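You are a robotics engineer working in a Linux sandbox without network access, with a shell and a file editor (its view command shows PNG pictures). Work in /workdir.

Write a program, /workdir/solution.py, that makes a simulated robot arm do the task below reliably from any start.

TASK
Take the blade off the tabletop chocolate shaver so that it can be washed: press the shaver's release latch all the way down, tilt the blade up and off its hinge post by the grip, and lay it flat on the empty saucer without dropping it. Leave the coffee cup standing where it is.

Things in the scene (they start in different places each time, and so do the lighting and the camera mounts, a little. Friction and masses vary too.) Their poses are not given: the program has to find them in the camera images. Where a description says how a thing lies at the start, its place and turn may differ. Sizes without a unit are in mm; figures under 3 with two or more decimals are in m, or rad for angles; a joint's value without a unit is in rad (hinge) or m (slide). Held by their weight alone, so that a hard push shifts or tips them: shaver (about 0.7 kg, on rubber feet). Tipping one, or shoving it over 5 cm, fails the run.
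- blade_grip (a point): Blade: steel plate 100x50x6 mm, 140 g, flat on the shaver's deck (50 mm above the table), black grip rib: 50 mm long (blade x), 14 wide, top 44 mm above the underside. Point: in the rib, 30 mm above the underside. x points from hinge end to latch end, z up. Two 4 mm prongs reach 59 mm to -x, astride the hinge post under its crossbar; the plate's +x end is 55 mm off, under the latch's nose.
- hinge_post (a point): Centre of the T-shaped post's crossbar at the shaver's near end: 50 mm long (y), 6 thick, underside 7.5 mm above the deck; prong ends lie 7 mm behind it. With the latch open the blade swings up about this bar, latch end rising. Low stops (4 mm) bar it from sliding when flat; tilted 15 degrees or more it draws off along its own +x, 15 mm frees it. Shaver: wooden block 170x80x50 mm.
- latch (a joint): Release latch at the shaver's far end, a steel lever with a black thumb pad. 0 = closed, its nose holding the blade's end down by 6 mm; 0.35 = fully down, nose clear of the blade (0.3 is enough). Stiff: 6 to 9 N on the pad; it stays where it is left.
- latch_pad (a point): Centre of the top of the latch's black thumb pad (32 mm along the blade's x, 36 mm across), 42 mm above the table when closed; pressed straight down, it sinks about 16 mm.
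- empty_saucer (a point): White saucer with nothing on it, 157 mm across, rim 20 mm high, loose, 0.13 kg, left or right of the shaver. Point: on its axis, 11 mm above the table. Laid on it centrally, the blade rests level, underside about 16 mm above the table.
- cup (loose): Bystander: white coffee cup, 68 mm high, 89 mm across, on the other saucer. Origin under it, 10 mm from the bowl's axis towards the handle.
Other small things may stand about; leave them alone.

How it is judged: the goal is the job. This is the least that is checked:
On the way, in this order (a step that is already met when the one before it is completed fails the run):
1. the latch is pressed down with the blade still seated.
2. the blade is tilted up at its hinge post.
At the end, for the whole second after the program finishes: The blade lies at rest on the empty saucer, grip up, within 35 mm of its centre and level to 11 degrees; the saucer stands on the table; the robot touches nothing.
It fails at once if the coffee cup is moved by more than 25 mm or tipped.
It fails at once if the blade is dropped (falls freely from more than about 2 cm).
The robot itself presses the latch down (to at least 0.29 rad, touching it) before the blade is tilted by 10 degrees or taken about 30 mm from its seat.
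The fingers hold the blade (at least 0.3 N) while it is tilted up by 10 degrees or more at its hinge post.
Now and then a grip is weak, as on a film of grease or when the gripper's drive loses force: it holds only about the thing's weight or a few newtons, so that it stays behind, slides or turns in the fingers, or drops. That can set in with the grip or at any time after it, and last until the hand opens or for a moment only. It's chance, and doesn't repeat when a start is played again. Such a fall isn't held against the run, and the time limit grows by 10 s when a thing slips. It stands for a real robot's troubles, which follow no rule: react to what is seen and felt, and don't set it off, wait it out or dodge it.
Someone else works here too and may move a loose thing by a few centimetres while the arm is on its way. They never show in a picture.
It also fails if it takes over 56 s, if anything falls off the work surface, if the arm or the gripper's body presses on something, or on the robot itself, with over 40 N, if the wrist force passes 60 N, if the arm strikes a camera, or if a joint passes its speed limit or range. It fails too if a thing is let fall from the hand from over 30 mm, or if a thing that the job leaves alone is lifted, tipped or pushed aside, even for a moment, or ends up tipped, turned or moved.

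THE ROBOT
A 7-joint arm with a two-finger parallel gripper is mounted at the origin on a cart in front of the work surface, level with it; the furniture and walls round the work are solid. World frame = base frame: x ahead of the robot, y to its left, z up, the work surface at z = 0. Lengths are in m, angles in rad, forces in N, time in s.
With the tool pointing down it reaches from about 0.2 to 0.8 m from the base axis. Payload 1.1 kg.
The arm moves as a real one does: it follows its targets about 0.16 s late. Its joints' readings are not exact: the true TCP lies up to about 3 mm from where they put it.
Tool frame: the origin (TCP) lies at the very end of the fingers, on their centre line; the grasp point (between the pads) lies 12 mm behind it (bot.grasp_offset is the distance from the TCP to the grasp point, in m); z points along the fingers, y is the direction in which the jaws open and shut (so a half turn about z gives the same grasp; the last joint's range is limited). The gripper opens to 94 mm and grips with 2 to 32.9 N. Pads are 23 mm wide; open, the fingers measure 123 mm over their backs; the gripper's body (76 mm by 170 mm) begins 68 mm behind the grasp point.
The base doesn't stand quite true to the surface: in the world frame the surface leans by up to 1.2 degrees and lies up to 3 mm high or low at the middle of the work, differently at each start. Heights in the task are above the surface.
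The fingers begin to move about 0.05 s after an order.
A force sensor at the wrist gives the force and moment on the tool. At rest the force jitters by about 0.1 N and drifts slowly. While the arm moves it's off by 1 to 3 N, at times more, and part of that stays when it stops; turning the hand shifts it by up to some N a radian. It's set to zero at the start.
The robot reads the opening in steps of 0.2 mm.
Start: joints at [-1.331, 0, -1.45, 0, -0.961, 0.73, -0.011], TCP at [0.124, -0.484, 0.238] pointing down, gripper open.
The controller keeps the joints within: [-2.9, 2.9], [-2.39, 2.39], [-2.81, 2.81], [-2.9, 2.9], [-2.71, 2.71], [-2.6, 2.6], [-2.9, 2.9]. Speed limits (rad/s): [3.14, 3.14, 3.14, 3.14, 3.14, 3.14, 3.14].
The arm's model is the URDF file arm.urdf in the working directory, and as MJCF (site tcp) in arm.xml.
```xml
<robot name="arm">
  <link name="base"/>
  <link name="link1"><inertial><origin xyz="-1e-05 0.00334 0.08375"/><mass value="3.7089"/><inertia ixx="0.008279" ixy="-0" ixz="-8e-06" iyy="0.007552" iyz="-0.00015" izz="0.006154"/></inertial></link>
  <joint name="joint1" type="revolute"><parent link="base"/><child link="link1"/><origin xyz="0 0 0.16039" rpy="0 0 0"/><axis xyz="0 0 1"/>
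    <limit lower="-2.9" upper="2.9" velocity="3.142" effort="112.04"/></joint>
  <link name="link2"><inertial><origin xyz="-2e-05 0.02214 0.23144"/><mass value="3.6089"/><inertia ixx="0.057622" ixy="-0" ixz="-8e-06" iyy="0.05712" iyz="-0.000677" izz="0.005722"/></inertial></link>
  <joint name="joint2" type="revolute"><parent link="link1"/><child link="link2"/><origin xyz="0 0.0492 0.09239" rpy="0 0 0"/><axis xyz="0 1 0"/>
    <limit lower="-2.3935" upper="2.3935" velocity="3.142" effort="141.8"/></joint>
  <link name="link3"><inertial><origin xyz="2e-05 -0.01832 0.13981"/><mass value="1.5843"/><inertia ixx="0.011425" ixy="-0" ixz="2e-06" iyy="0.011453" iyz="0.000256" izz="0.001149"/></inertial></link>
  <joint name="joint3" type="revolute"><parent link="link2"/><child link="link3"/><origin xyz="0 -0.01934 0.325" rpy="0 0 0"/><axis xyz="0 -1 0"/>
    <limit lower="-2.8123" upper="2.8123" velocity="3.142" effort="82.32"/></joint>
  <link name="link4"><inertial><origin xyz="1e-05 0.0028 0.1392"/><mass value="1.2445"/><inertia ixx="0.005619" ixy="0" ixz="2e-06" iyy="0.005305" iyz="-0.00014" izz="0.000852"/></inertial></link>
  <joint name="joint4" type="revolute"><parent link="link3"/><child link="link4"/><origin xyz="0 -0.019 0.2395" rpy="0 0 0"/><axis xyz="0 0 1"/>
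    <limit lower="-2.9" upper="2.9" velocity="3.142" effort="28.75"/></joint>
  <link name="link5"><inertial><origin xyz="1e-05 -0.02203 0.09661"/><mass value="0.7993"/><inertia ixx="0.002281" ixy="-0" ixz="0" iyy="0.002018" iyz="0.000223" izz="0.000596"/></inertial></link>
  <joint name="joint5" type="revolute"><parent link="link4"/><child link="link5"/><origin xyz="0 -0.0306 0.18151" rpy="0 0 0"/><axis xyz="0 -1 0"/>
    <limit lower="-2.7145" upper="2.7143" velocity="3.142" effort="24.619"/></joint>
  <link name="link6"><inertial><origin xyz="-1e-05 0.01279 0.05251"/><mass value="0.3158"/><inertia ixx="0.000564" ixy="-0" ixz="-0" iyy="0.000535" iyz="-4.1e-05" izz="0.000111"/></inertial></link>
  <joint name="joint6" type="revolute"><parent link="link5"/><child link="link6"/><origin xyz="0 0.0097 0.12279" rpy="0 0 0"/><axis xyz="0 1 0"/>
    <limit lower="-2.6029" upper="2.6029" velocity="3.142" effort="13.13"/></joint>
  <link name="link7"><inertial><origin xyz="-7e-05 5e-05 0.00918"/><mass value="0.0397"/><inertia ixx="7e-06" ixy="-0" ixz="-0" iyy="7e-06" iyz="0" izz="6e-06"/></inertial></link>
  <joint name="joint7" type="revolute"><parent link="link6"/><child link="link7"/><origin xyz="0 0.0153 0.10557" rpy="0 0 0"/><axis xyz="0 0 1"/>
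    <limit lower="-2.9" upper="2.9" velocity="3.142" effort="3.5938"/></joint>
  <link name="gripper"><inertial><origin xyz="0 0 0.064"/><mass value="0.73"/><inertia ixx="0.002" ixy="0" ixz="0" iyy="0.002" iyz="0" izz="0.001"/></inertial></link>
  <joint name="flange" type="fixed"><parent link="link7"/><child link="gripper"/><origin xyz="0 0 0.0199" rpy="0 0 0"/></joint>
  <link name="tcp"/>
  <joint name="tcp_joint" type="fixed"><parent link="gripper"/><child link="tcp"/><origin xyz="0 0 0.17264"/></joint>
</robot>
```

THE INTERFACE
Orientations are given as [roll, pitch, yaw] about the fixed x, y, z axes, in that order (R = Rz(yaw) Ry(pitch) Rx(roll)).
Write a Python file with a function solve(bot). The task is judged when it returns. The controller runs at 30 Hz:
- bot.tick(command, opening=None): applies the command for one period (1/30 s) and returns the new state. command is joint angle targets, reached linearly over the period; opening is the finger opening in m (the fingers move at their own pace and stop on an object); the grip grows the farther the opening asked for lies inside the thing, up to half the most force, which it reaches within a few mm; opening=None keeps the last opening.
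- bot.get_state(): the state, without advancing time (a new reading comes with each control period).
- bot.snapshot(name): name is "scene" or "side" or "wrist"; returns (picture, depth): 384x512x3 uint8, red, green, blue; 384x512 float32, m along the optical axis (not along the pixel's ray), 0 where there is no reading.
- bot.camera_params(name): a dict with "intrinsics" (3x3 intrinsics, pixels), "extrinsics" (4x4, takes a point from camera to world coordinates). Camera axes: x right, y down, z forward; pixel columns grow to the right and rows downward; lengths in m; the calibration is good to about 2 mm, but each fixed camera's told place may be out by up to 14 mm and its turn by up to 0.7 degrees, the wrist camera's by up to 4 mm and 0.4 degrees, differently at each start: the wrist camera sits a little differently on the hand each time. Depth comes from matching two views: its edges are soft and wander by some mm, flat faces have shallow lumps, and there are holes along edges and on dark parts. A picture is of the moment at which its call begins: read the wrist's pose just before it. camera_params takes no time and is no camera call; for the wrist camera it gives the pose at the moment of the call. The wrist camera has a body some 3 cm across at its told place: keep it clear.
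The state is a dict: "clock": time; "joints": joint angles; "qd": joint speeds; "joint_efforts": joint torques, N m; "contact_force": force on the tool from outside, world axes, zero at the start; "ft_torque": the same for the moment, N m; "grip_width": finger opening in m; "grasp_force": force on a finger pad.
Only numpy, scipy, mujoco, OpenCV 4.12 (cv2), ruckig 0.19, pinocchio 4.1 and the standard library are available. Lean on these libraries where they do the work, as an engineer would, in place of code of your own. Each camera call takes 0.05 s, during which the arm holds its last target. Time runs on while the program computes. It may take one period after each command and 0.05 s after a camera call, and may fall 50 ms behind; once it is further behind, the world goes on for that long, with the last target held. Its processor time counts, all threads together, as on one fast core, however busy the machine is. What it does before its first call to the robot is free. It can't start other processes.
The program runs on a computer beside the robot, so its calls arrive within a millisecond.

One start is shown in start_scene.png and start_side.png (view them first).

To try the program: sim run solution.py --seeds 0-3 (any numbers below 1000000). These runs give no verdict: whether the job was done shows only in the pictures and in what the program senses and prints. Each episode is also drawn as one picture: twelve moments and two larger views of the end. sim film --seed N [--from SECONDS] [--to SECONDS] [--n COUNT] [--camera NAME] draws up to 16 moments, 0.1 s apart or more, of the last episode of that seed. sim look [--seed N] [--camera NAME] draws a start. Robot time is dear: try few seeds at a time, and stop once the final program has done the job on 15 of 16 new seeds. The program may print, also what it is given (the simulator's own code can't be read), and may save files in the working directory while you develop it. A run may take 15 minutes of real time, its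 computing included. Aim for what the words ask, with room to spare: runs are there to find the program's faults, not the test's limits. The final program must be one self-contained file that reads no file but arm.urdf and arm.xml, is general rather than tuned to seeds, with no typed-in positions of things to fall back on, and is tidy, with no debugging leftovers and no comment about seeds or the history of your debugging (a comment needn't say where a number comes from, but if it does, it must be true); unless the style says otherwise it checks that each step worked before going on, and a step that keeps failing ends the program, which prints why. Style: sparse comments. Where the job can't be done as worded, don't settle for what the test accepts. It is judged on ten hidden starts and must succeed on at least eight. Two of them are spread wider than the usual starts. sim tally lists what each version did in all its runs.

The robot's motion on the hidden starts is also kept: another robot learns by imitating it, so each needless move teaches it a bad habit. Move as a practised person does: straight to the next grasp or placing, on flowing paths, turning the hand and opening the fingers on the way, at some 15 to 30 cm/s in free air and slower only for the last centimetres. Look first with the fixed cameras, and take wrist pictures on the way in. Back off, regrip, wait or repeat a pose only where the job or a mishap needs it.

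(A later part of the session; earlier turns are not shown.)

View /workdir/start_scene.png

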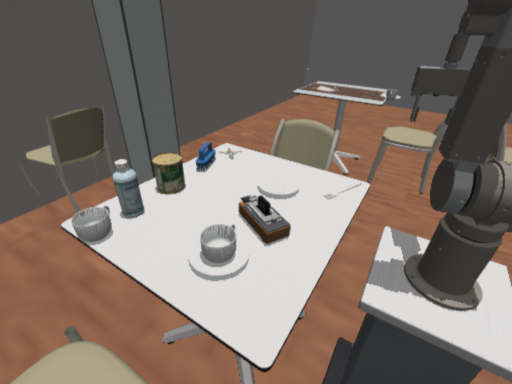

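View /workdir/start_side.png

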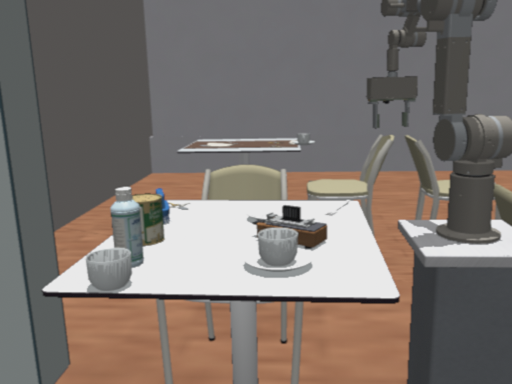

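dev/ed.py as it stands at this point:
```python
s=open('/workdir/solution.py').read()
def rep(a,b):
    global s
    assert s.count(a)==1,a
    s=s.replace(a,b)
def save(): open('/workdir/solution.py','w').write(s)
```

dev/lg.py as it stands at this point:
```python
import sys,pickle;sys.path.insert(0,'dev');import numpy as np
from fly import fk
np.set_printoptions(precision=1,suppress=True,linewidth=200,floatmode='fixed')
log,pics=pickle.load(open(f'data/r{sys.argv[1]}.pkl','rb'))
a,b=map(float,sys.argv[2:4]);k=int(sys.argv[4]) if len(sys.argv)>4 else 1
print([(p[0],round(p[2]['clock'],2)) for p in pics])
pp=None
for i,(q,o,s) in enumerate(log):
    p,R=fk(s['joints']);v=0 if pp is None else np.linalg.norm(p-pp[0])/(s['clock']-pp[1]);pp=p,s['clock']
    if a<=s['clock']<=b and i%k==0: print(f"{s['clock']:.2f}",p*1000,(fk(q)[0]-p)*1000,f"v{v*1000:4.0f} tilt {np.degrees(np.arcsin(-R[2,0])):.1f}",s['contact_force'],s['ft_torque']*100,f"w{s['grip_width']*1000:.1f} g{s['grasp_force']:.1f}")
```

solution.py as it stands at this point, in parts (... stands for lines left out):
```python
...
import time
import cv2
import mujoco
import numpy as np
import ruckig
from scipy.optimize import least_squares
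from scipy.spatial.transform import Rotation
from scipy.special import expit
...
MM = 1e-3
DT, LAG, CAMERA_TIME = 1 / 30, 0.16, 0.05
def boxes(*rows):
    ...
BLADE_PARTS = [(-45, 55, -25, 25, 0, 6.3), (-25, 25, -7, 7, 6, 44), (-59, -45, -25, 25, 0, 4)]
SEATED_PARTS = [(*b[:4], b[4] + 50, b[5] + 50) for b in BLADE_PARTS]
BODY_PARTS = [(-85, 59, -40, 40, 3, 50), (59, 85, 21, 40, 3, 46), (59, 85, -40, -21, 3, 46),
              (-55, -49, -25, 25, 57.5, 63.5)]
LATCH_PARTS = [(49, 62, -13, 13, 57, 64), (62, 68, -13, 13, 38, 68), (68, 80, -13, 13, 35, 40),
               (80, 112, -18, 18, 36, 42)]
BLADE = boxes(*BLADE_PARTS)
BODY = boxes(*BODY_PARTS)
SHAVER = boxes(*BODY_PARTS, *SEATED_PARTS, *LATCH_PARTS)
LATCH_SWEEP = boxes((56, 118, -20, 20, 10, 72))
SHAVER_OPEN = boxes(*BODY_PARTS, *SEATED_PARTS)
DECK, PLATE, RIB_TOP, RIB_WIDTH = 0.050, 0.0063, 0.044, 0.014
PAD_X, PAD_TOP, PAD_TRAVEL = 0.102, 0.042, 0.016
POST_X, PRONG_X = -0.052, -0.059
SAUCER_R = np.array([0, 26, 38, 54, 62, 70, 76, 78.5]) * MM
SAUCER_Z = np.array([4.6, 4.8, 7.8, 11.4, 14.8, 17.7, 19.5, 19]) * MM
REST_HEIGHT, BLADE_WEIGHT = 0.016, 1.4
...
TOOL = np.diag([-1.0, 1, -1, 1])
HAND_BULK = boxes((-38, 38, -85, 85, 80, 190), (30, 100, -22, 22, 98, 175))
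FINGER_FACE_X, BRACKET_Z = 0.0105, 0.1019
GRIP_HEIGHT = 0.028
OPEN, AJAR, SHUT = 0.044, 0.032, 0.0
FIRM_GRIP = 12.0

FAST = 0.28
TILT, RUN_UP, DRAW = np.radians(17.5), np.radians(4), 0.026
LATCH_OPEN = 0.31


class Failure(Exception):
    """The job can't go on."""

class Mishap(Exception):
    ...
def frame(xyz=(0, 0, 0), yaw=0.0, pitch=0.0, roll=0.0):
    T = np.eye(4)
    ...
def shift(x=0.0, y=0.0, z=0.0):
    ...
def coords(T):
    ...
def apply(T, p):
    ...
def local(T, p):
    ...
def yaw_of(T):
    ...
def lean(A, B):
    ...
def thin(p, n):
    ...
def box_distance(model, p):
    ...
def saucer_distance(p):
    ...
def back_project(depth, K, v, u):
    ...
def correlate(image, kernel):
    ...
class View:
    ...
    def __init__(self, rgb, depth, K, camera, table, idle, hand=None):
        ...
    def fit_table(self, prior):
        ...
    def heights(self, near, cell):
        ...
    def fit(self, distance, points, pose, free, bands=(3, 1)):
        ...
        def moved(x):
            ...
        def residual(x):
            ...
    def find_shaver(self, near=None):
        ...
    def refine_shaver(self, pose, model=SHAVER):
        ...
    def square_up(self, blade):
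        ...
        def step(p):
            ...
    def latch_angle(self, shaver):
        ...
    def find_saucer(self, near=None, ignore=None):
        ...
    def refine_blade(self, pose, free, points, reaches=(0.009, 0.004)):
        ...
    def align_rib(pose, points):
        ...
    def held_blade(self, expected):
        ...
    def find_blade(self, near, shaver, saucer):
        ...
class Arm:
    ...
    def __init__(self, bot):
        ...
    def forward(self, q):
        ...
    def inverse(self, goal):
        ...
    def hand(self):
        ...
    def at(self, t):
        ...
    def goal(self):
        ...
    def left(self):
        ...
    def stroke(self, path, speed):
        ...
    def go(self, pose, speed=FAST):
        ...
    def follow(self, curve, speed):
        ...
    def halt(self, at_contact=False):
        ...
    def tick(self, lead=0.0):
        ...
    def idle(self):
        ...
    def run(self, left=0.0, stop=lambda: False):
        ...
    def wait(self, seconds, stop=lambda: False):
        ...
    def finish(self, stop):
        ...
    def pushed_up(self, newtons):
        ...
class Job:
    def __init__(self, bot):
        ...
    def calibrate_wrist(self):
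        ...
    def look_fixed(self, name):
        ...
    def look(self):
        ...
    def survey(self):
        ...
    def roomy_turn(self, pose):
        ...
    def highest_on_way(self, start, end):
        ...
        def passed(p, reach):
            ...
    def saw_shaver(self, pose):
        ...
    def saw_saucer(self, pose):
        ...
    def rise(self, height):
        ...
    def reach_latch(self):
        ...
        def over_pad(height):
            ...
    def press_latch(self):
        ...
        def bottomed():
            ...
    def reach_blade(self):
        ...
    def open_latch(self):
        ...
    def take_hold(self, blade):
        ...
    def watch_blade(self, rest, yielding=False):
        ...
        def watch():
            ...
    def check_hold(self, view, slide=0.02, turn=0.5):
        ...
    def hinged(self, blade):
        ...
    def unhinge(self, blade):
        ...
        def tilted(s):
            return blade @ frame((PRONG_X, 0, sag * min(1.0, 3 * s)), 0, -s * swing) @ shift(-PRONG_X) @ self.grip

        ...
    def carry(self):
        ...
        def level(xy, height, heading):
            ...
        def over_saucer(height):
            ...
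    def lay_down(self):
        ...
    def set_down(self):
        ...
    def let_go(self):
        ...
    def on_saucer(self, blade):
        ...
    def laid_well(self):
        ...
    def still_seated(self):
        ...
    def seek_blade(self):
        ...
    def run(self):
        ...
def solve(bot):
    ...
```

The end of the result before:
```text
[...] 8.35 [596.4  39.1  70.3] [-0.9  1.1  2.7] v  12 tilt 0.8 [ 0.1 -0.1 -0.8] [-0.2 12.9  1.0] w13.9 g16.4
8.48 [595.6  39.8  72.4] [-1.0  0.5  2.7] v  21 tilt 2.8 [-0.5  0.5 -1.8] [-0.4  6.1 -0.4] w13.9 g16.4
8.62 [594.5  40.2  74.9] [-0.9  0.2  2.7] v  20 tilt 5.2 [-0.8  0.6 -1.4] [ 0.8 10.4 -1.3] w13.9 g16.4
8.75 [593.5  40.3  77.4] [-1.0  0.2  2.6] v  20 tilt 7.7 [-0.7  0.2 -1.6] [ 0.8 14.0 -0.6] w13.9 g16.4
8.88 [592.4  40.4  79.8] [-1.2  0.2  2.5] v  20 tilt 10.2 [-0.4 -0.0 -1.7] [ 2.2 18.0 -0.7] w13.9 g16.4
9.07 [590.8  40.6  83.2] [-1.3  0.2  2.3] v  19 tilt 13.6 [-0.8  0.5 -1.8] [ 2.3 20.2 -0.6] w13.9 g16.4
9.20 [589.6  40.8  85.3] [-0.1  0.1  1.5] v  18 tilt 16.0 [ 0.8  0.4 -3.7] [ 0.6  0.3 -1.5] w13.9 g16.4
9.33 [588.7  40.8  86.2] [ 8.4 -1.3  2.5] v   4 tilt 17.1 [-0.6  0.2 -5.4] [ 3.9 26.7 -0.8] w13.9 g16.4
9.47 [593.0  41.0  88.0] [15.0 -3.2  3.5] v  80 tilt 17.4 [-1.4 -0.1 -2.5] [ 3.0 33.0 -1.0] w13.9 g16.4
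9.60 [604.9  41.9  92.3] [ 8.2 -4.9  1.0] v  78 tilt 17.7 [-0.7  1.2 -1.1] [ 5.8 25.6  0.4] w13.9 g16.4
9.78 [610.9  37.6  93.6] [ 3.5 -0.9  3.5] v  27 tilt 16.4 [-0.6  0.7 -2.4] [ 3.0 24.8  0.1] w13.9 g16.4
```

```bash
cd /workdir; cat > dev/edit4.py <<'E'
from ed import *
rep('''            return blade @ frame((PRONG_X, 0, sag * min(1.0, 3 * s)), 0, -s * swing) @ shift(-PRONG_X) @ self.grip
''','''            ease = max(0.0, 2 * s - 1) ** 2
            pivot = (PRONG_X + 0.003 * ease, 0, sag * min(1.0, 3 * s) - 0.0004 * ease)
            return blade @ frame(pivot, 0, -s * swing) @ shift(-PRONG_X) @ self.grip
''')
rep("np.radians(4), 0.026","np.radians(4), 0.023")
save()
E
python dev/edit4.py
cat > dev/inj.sh <<'E'
#!/bin/bash
# seed  delay-after-grip  duration opening
cd /workdir; f=dev/trial_$1.py; cat solution.py dev/harness.py > $f; cat >> $f <<X
def _inject(s,o):
    st=s.b.get_state()
    if s.t0 is None and st['grasp_force']>12 and st['grip_width']>.01: s.t0=st['clock']
    if s.t0 is not None and o==0 and $2<st['clock']-s.t0<$2+$3: return $4
    return o
X
sim run $f --seeds $1 | grep -v "held\|latch \|drawn\|^1 run"
E
chmod +x dev/inj.sh; dev/inj.sh 9 1.2 0.4 0.0155; dev/inj.sh 10 1.9 0.4 0.0155; dev/inj.sh 11 2.35 0.4 0.0155; dev/inj.sh 12 2.7 0.4 0.0155
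```

```text
seed 9: ran (18.2 s, 0.1 s of it while the program computed)
  peaks (forces smoothed over 0.04 s; joint_speed as a share of its limit): {'wrist_N': 13.2, 'joint_speed': 0.3}; upsets: ['saucer_empty was moved 22 mm at 14.1 s']
  printed:
    Blade: the grip went weak 9.1333
    saucer [ 0.3888  0.2406  0.      0.      0.0114 -0.0057]
    touch True
    final 0.0007884300096107556 -0.0008651465004857101 0.016084675281557933 0.014293227658756354
    Done: the blade lies on the saucer.
    tag 179017
seed 10: ran (18.43 s, 0.07 s of it while the program computed)
  peaks (forces smoothed over 0.04 s; joint_speed as a share of its limit): {'wrist_N': 13.08, 'joint_speed': 0.3}
  printed:
    Blade: the blade slipped out of the fingers 9.9167
    found [ 0.6315 -0.0329  0.0584 -0.1664 -0.1049  0.0069] [ 0.0167 -0.0013  0.0568 -0.0368 -0.1195 -0.0044]
    final 0.2203799811852074 0.20391024054567228 0.055194864618907706 0.11604368873356277
    saucer [ 0.414  -0.2423  0.0022 -0.      0.0117  0.0129]
    touch True
    final 0.00036436983405779643 -0.0018856869427904782 0.016153254340407118 0.012771597245846693
    Done: the blade lies on the saucer.
    tag 174273
seed 11: ran (19.45 s, 0.08 s of it while the program computed)
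  peaks (forces smoothed over 0.04 s; joint_speed as a share of its limit): {'wrist_N': 14.08, 'joint_speed': 0.24}
  printed:
    Blade: the blade slipped out of the fingers 10.5667
    found [ 0.608   0.0054 -0.002  -0.3782 -0.0056 -0.0139] [ 0.0466 -0.0967 -0.001   0.0767  0.0001 -0.0077]
    final 0.08103560427666127 0.27679789460446086 0.0015258814979493768 0.00475432146814276
    saucer [ 0.5315 -0.2673 -0.0003  0.     -0.006  -0.0092]
    touch True
    final 0.00077249790132153 0.00047703718759990006 0.015740989961188074 0.007142749855181325
    Done: the blade lies on the saucer.
    tag 162283
seed 12: ran (18.53 s, 0.07 s of it while the program computed)
  peaks (forces smoothed over 0.04 s; joint_speed as a share of its limit): {'wrist_N': 14.81, 'joint_speed': 0.26}
  printed:
    Blade: the blade slipped out of the fingers 10.6833
    found [ 0.5528 -0.1018  0.0041  0.0554 -0.0123 -0.0038] [ 0.058  -0.2155  0.0018 -0.0304 -0.0014  0.0012]
    final -0.04792104914488243 0.17438548507299478 0.0015812111267776482 0.015351706505531422
    saucer [ 0.6047 -0.2696  0.0059  0.     -0.0136 -0.0047]
    touch True
    final 0.0016161566672287925 -0.0033954897162502113 0.015821574101906162 0.012796090321528286
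    Done: the blade lies on the saucer.
    tag 188521
```

```bash
cd /workdir; dev/inj.sh 11 2.05 0.4 0.0155 & dev/inj.sh 10 2.12 0.4 0.0155 & dev/inj.sh 12 2.92 0.4 0.0155 & dev/inj.sh 13 1.5 0.4 0.0155; wait
```

```text
seed 10: stopped at 13.33 s: the arm or the gripper's body pressed on something with over 40 N (gripper body/arm wrist3 on table_5_c0) (13.33 s, 0.08 s of it while the program computed)
  peaks (forces smoothed over 0.04 s; joint_speed as a share of its limit): {'wrist_N': 40.63, 'joint_speed': 0.4}
  printed:
    Blade: the blade slipped out of the fingers 10.0833
    found [ 0.591  -0.1089  0.0308 -0.1509  0.0195  2.045 ] [-0.0087 -0.0826  0.03    0.0034  0.0048  2.0337]
    final 0.18021570327148662 0.12752813048851477 0.028237179367168276 2.033107518355471
seed 11: stopped at 14.82 s: the arm or the gripper's body pressed on something with over 40 N (gripper body/arm wrist3 on table_5_c0) (14.82 s, 0.24 s of it while the program computed)
  peaks (forces smoothed over 0.04 s; joint_speed as a share of its limit): {'wrist_N': 62.42, 'joint_speed': 0.45}
  printed:
    Blade: the blade slipped out of the fingers 10.275
    found [ 0.6176  0.0162  0.0275 -0.333  -0.011   2.006 ] [ 0.052  -0.0842  0.029   0.1159 -0.0054  2.0127]
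    final 0.09064015860681697 0.2873040216674631 0.031118944854102805 2.0155234582597523
seed 12: ran (18.62 s, 0.07 s of it while the program computed)
  peaks (forces smoothed over 0.04 s; joint_speed as a share of its limit): {'wrist_N': 14.81, 'joint_speed': 0.26}
  printed:
    Blade: the blade slipped out of the fingers 10.9333
    found [ 0.5732 -0.1576  0.0049  0.0002 -0.0126 -0.0029] [ 0.0732 -0.273   0.0022 -0.087  -0.0012  0.0011]
    final -0.02744462228575875 0.11855752173016883 0.0011046681056727451 0.015414436829907044
    saucer [ 0.6047 -0.2696  0.0059  0.     -0.014  -0.0045]
    touch True
    final 0.0023438713102280286 -0.003572429434739105 0.01576276053591777 0.013544767026344936
    Done: the blade lies on the saucer.
    tag 188521
seed 13: ran (19.76 s, 0.07 s of it while the program computed)
  peaks (forces smoothed over 0.04 s; joint_speed as a share of its limit): {'wrist_N': 16.87, 'joint_speed': 0.3}; upsets: ['saucer_empty was moved 32 mm at 1.9 s']
  printed:
    Blade: the blade slid in the fingers 11.1417
    found [ 0.542  -0.2908  0.0167 -0.1308  0.0149  0.1538] [-0.0431 -0.3801  0.0177 -0.109   0.006   0.1505]
    final 0.00478624449789236 0.034529571208766235 0.01791415440709205 0.15107101244451968
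    saucer [ 0.5372 -0.3243 -0.0011  0.      0.0069  0.0035]
    touch True
    final 0.00112829723842752 -0.0022827504646502606 0.015883544801827847 0.01214409710543727
    Done: the blade lies on the saucer.
    tag 187132
```

```bash
cd /workdir; ls -t data/r* | head -4; python - <<'E'
import pickle,cv2,numpy as np
ims=[]
for t in (187132,):
    log,p=pickle.load(open(f'data/r{t}.pkl','rb'));print([(x[0],round(x[2]['clock'],2)) for x in p])
    ims+=[x[1][0][0][...,::-1] for x in p[5:11]]
cv2.imwrite('pics/w.png',np.vstack([np.hstack(ims[:3]),np.hstack(ims[3:6])]))
E
python dev/lg.py 187132 8.8 14 3; sim film --seed 10 --from 9.8 --to 13.2 --n 12 --camera wrist
```

View /workdir/pics/w.png

```text
data/r187132.pkl
data/r188521.pkl
data/r162283.pkl
data/r174273.pkl
[('wrist', 0.0), ('scene', 0.05), ('wrist', 2.91), ('wrist', 3.56), ('wrist', 6.47), ('wrist', 8.49), ('wrist', 9.21), ('wrist', 11.03), ('wrist', 14.07), ('wrist', 16.06), ('wrist', 16.38), ('wrist', 16.62), ('wrist', 18.38)]
[('wrist', 0.0), ('scene', 0.05), ('wrist', 2.91), ('wrist', 3.56), ('wrist', 6.47), ('wrist', 8.49), ('wrist', 9.21), ('wrist', 11.03), ('wrist', 14.07), ('wrist', 16.06), ('wrist', 16.38), ('wrist', 16.62), ('wrist', 18.38)]
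8.81 [588.4  88.0  81.6] [2.7 0.0 1.5] v  14 tilt 15.7 [-0.2 -0.3 -2.2] [ 0.3 28.8 -1.5] w13.9 g16.4
8.91 [589.4  88.1  82.9] [ 8.3 -0.2  2.3] v  24 tilt 16.6 [-0.6 -0.4 -1.4] [ 0.1 31.9 -1.8] w13.9 g16.4
9.01 [591.5  88.2  83.8] [14.2 -0.5  3.8] v  45 tilt 16.8 [-0.5 -0.9 -2.2] [-1.0 40.4 -2.3] w13.9 g16.4
9.11 [599.5  89.6  87.0] [11.1 -2.0  2.1] v  87 tilt 17.0 [-0.0 -1.2 -1.5] [ 0.9 26.3 -1.5] w13.9 g16.4
9.21 [605.7  90.6  88.8] [ 5.9 -3.1  1.8] v  50 tilt 16.9 [ 0.8 -0.6 -1.7] [ 1.3 24.6 -1.0] w13.9 g16.4
9.36 [609.6  88.6  90.9] [ 3.1 -1.1  3.2] v  22 tilt 15.3 [-0.0 -0.7 -0.5] [-0.7 17.6 -2.3] w15.4 g0.0
9.46 [610.3  88.5  93.4] [ 3.5 -1.2  4.1] v  32 tilt 12.3 [ 0.3 -0.3  0.4] [ 3.3 16.4 -0.6] w15.4 g0.1
9.56 [611.9  88.2  96.6] [ 2.2 -4.5  4.0] v  35 tilt 8.5 [ 0.2 -0.0 -0.1] [ 5.5 12.3 -0.4] w15.4 g0.1
9.66 [613.5  86.1  99.4] [ -0.8 -13.2   2.9] v  44 tilt 4.8 [ 0.4  0.4 -0.5] [11.0  6.3 -0.0] w14.7 g0.2
9.76 [613.6  78.6 100.6] [ -4.1 -24.1   1.9] v  98 tilt 2.1 [ 1.0  0.5 -0.3] [ 9.4 -2.6 -0.6] w12.8 g16.5
9.86 [611.4  64.2 101.1] [ -6.2 -32.6   1.4] v 171 tilt 0.9 [-0.3  0.1 -0.2] [ 7.1 10.7 -0.4] w12.8 g16.5
9.96 [610.4  43.6 101.1] [ -9.5 -35.6   1.3] v 223 tilt 0.5 [ 0.8 -0.6 -1.2] [ 1.2 -2.9 -1.2] w12.8 g16.4
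10.06 [606.4  20.3 101.2] [ -9.8 -35.9   1.1] v 241 tilt 0.4 [ 0.1  0.2 -1.6] [ 0.0  1.5 -1.7] w12.8 g16.4
10.16 [601.5  -3.5 101.4] [ -9.3 -35.8   0.8] v 242 tilt 0.2 [ 1.2 -0.3 -2.6] [-0.6  3.8 -1.1] w12.8 g16.4
10.26 [597.5 -27.3 101.5] [ -9.6 -35.6   0.7] v 242 tilt 0.2 [ 0.9  0.1 -1.4] [ 0.1  1.0 -1.3] w12.8 g16.4
10.36 [593.3 -51.1 101.5] [ -9.7 -35.4   0.6] v 242 tilt 0.3 [ 0.4 -1.0 -1.0] [-0.6 -0.2 -2.0] w12.8 g16.4
10.46 [589.0 -74.8 101.4] [ -9.8 -35.3   0.6] v 239 tilt 0.3 [ 0.7 -0.9 -1.2] [-2.6  0.7 -0.6] w12.8 g16.4
10.56 [584.7 -98.2 101.4] [ -9.9 -35.5   0.6] v 240 tilt 0.3 [ 0.5 -0.5 -0.8] [-0.2  0.6 -2.1] w12.8 g16.4
10.66 [ 580.2 -121.9  101.3] [ -9.7 -35.4   0.5] v 242 tilt 0.3 [-0.1 -0.9 -1.6] [-0.9 -1.4 -2.1] w12.8 g16.4
10.76 [ 574.8 -145.3  101.3] [ -8.6 -35.5   0.5] v 240 tilt 0.3 [ 0.5 -0.2 -2.6] [-0.9  0.5 -2.0] w12.8 g16.4
10.86 [ 569.2 -168.6  101.6] [ -7.4 -35.9   0.1] v 240 tilt 0.3 [ 0.5 -0.4 -1.6] [-0.4  3.4 -1.6] w12.8 g16.4
10.96 [ 565.2 -192.3  102.1] [ -7.7 -35.8  -0.5] v 241 tilt 0.5 [ 0.1 -0.1 -1.7] [-0.1  0.9 -0.6] w12.8 g16.4
11.11 [ 558.3 -228.4  102.0] [ -7.2 -34.5  -0.5] v 249 tilt 0.4 [ 0.3 -1.5 -1.6] [-12.0   2.4  -0.5] w12.8 g16.4
11.21 [ 553.9 -250.2  101.8] [ -4.0 -19.6  -0.6] v 221 tilt 0.3 [ 1.0 -1.0 -2.3] [-8.2  2.9 -1.9] w12.8 g16.4
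11.31 [ 550.6 -265.0  101.3] [-0.8 -4.8 -2.7] v 109 tilt 0.3 [ 0.7 -1.1 -1.4] [-11.3   3.5  -2.1] w12.8 g16.4
11.41 [ 549.4 -268.6   99.7] [ 0.4 -1.2 -4.6] v  26 tilt 0.3 [ 0.8 -0.8 -1.2] [-3.8  1.3 -1.6] w12.8 g16.4
11.51 [ 549.9 -269.1   97.5] [-0.0 -0.7 -5.9] v  27 tilt 0.3 [ 0.4 -0.4 -1.7] [-1.6 -0.9 -1.2] w12.8 g16.4
11.61 [ 551.2 -269.9   95.4] [-1.4  0.1 -7.3] v  26 tilt 0.5 [ 0.7 -0.6 -2.1] [-0.2  1.7 -1.0] w12.8 g16.4
11.71 [ 552.4 -270.7   93.1] [-2.6  0.8 -8.5] v  27 tilt 0.7 [ 0.6 -0.8 -1.5] [-2.6 -3.5 -1.7] w12.8 g16.4
11.81 [ 552.0 -270.6   89.0] [-2.1  0.8 -7.9] v  49 tilt 0.6 [ 0.4 -0.4 -1.4] [-1.0  0.5 -2.7] w12.8 g16.4
11.91 [ 550.9 -270.2   84.2] [-1.1  0.4 -6.6] v  48 tilt 0.5 [ 0.9 -0.4 -1.9] [-0.7  1.6 -1.9] w12.8 g16.4
12.01 [ 550.3 -270.0   79.9] [-0.5  0.2 -5.8] v  41 tilt 0.4 [ 0.6 -0.5 -2.2] [-0.5  1.7 -1.5] w12.8 g16.4
12.11 [ 550.0 -269.9   76.0] [-0.2  0.1 -5.4] v  38 tilt 0.4 [ 0.7 -0.6 -1.8] [-0.7  1.5 -1.4] w12.8 g16.4
12.21 [ 549.9 -269.9   72.4] [-0.1  0.0 -5.3] v  36 tilt 0.4 [ 0.5 -0.3 -1.5] [-1.7  0.9 -1.4] w12.8 g16.4
12.31 [ 549.8 -269.8   68.8] [ 0.0  0.0 -5.2] v  36 tilt 0.4 [ 0.2 -0.3 -1.1] [-0.6 -0.2 -1.7] w12.8 g16.4
12.41 [ 549.8 -269.8   65.2] [ 0.1 -0.0 -5.1] v  35 tilt 0.4 [ 0.8 -0.2 -1.5] [-0.9  0.7 -1.3] w12.8 g16.4
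12.51 [ 549.9 -269.9   61.9] [-0.1  0.0 -5.3] v  32 tilt 0.4 [ 1.3 -1.1 -0.1] [-14.0   2.2   0.9] w12.5 g21.0
12.61 [ 551.7 -270.3   61.2] [-1.3  0.5  0.5] v  29 tilt 0.7 [ 1.6  0.6 10.5] [ 3.8  6.4 -1.3] w3.3 g5.2
12.71 [ 551.3 -270.1   61.3] [-0.9  0.4  0.4] v   6 tilt 0.6 [-2.5  2.3 16.6] [29.5 64.6 -7.8] w18.1 g7.9
12.81 [ 551.2 -270.2   61.1] [-0.8  0.4  1.5] v   3 tilt 0.6 [-0.9  0.3  7.6] [ 3.6 26.5 -6.6] w37.3 g3.6
12.91 [ 551.0 -270.0   60.9] [-0.6  0.2  7.4] v   5 tilt 0.6 [ 0.9 -0.9  0.3] [-1.7  0.7 -2.1] w43.2 g0.0
13.01 [ 548.4 -268.7   60.9] [ 2.0 -1.0 20.9] v  37 tilt 0.1 [ 0.9 -0.5 -0.4] [-0.6  0.6 -0.7] w43.8 g0.0
13.11 [ 545.7 -267.3   67.3] [ 4.7 -2.5 33.4] v 110 tilt -0.4 [ 0.3 -1.1 -0.7] [-0.1  2.8 -2.2] w44.0 g0.0
13.21 [ 547.3 -268.2   86.1] [ 3.1 -1.6 34.6] v 217 tilt -0.1 [ 0.9 -0.6  0.3] [-1.0  0.4 -1.3] w44.0 g0.0
13.31 [ 548.9 -268.9  107.6] [ 1.5 -0.9 32.9] v 210 tilt 0.2 [ 0.9 -0.1  0.6] [-1.0  0.4 -2.4] w44.0 g0.0
13.41 [ 549.2 -269.1  127.6] [ 1.1 -0.7 29.5] v 196 tilt 0.2 [ 0.6 -1.0 -0.8] [-1.1  1.5 -1.5] w44.0 g0.0
13.51 [ 549.5 -269.2  145.5] [-0.8 -0.5 22.0] v 168 tilt 0.3 [ 0.1 -1.4  0.2] [-1.7  1.2 -2.7] w44.0 g0.0
13.61 [ 549.1 -269.1  159.3] [-7.1 -0.6 14.9] v 122 tilt 0.4 [ 0.8 -0.8 -1.1] [-0.3 -1.4 -1.8] w44.0 g0.0
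13.71 [ 546.2 -269.5  170.2] [-14.5  -0.1  10.5] v 126 tilt 0.6 [ 0.9 -0.7  0.4] [-0.3 -0.9 -1.7] w44.0 g0.0
13.81 [ 540.2 -270.0  180.7] [-18.1   0.6   6.0] v 120 tilt 0.8 [ 1.5 -1.0  0.3] [-2.2 -0.2 -2.0] w44.0 g0.0
13.91 [ 530.1 -269.3  186.7] [-13.1  -0.1   3.1] v 118 tilt 0.7 [ 0.4 -0.5  0.4] [ 0.0  3.8 -1.9] w44.0 g0.0
picture: /workdir/pics/part_0_10.png
```

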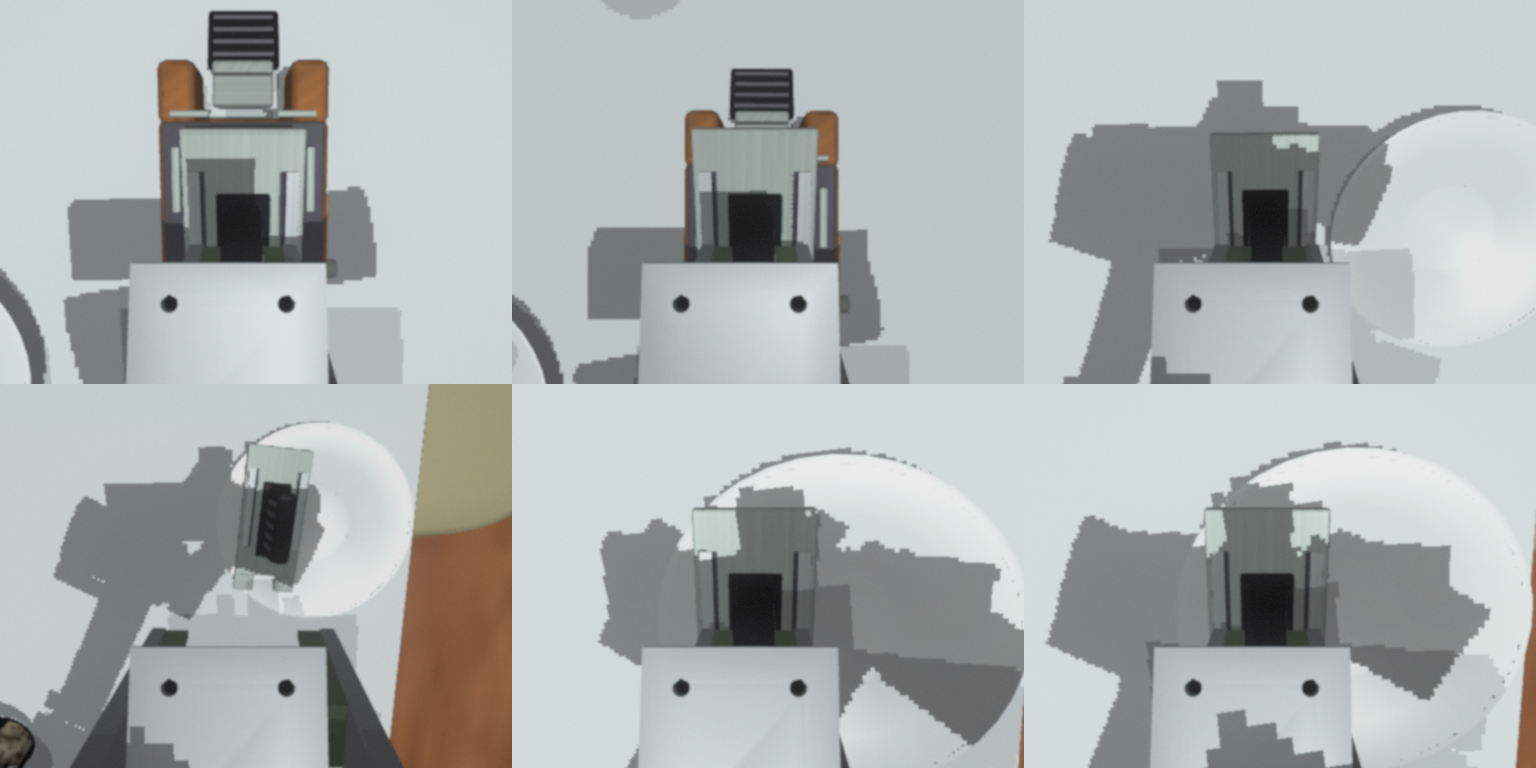

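View /workdir/pics/part_0_10.png

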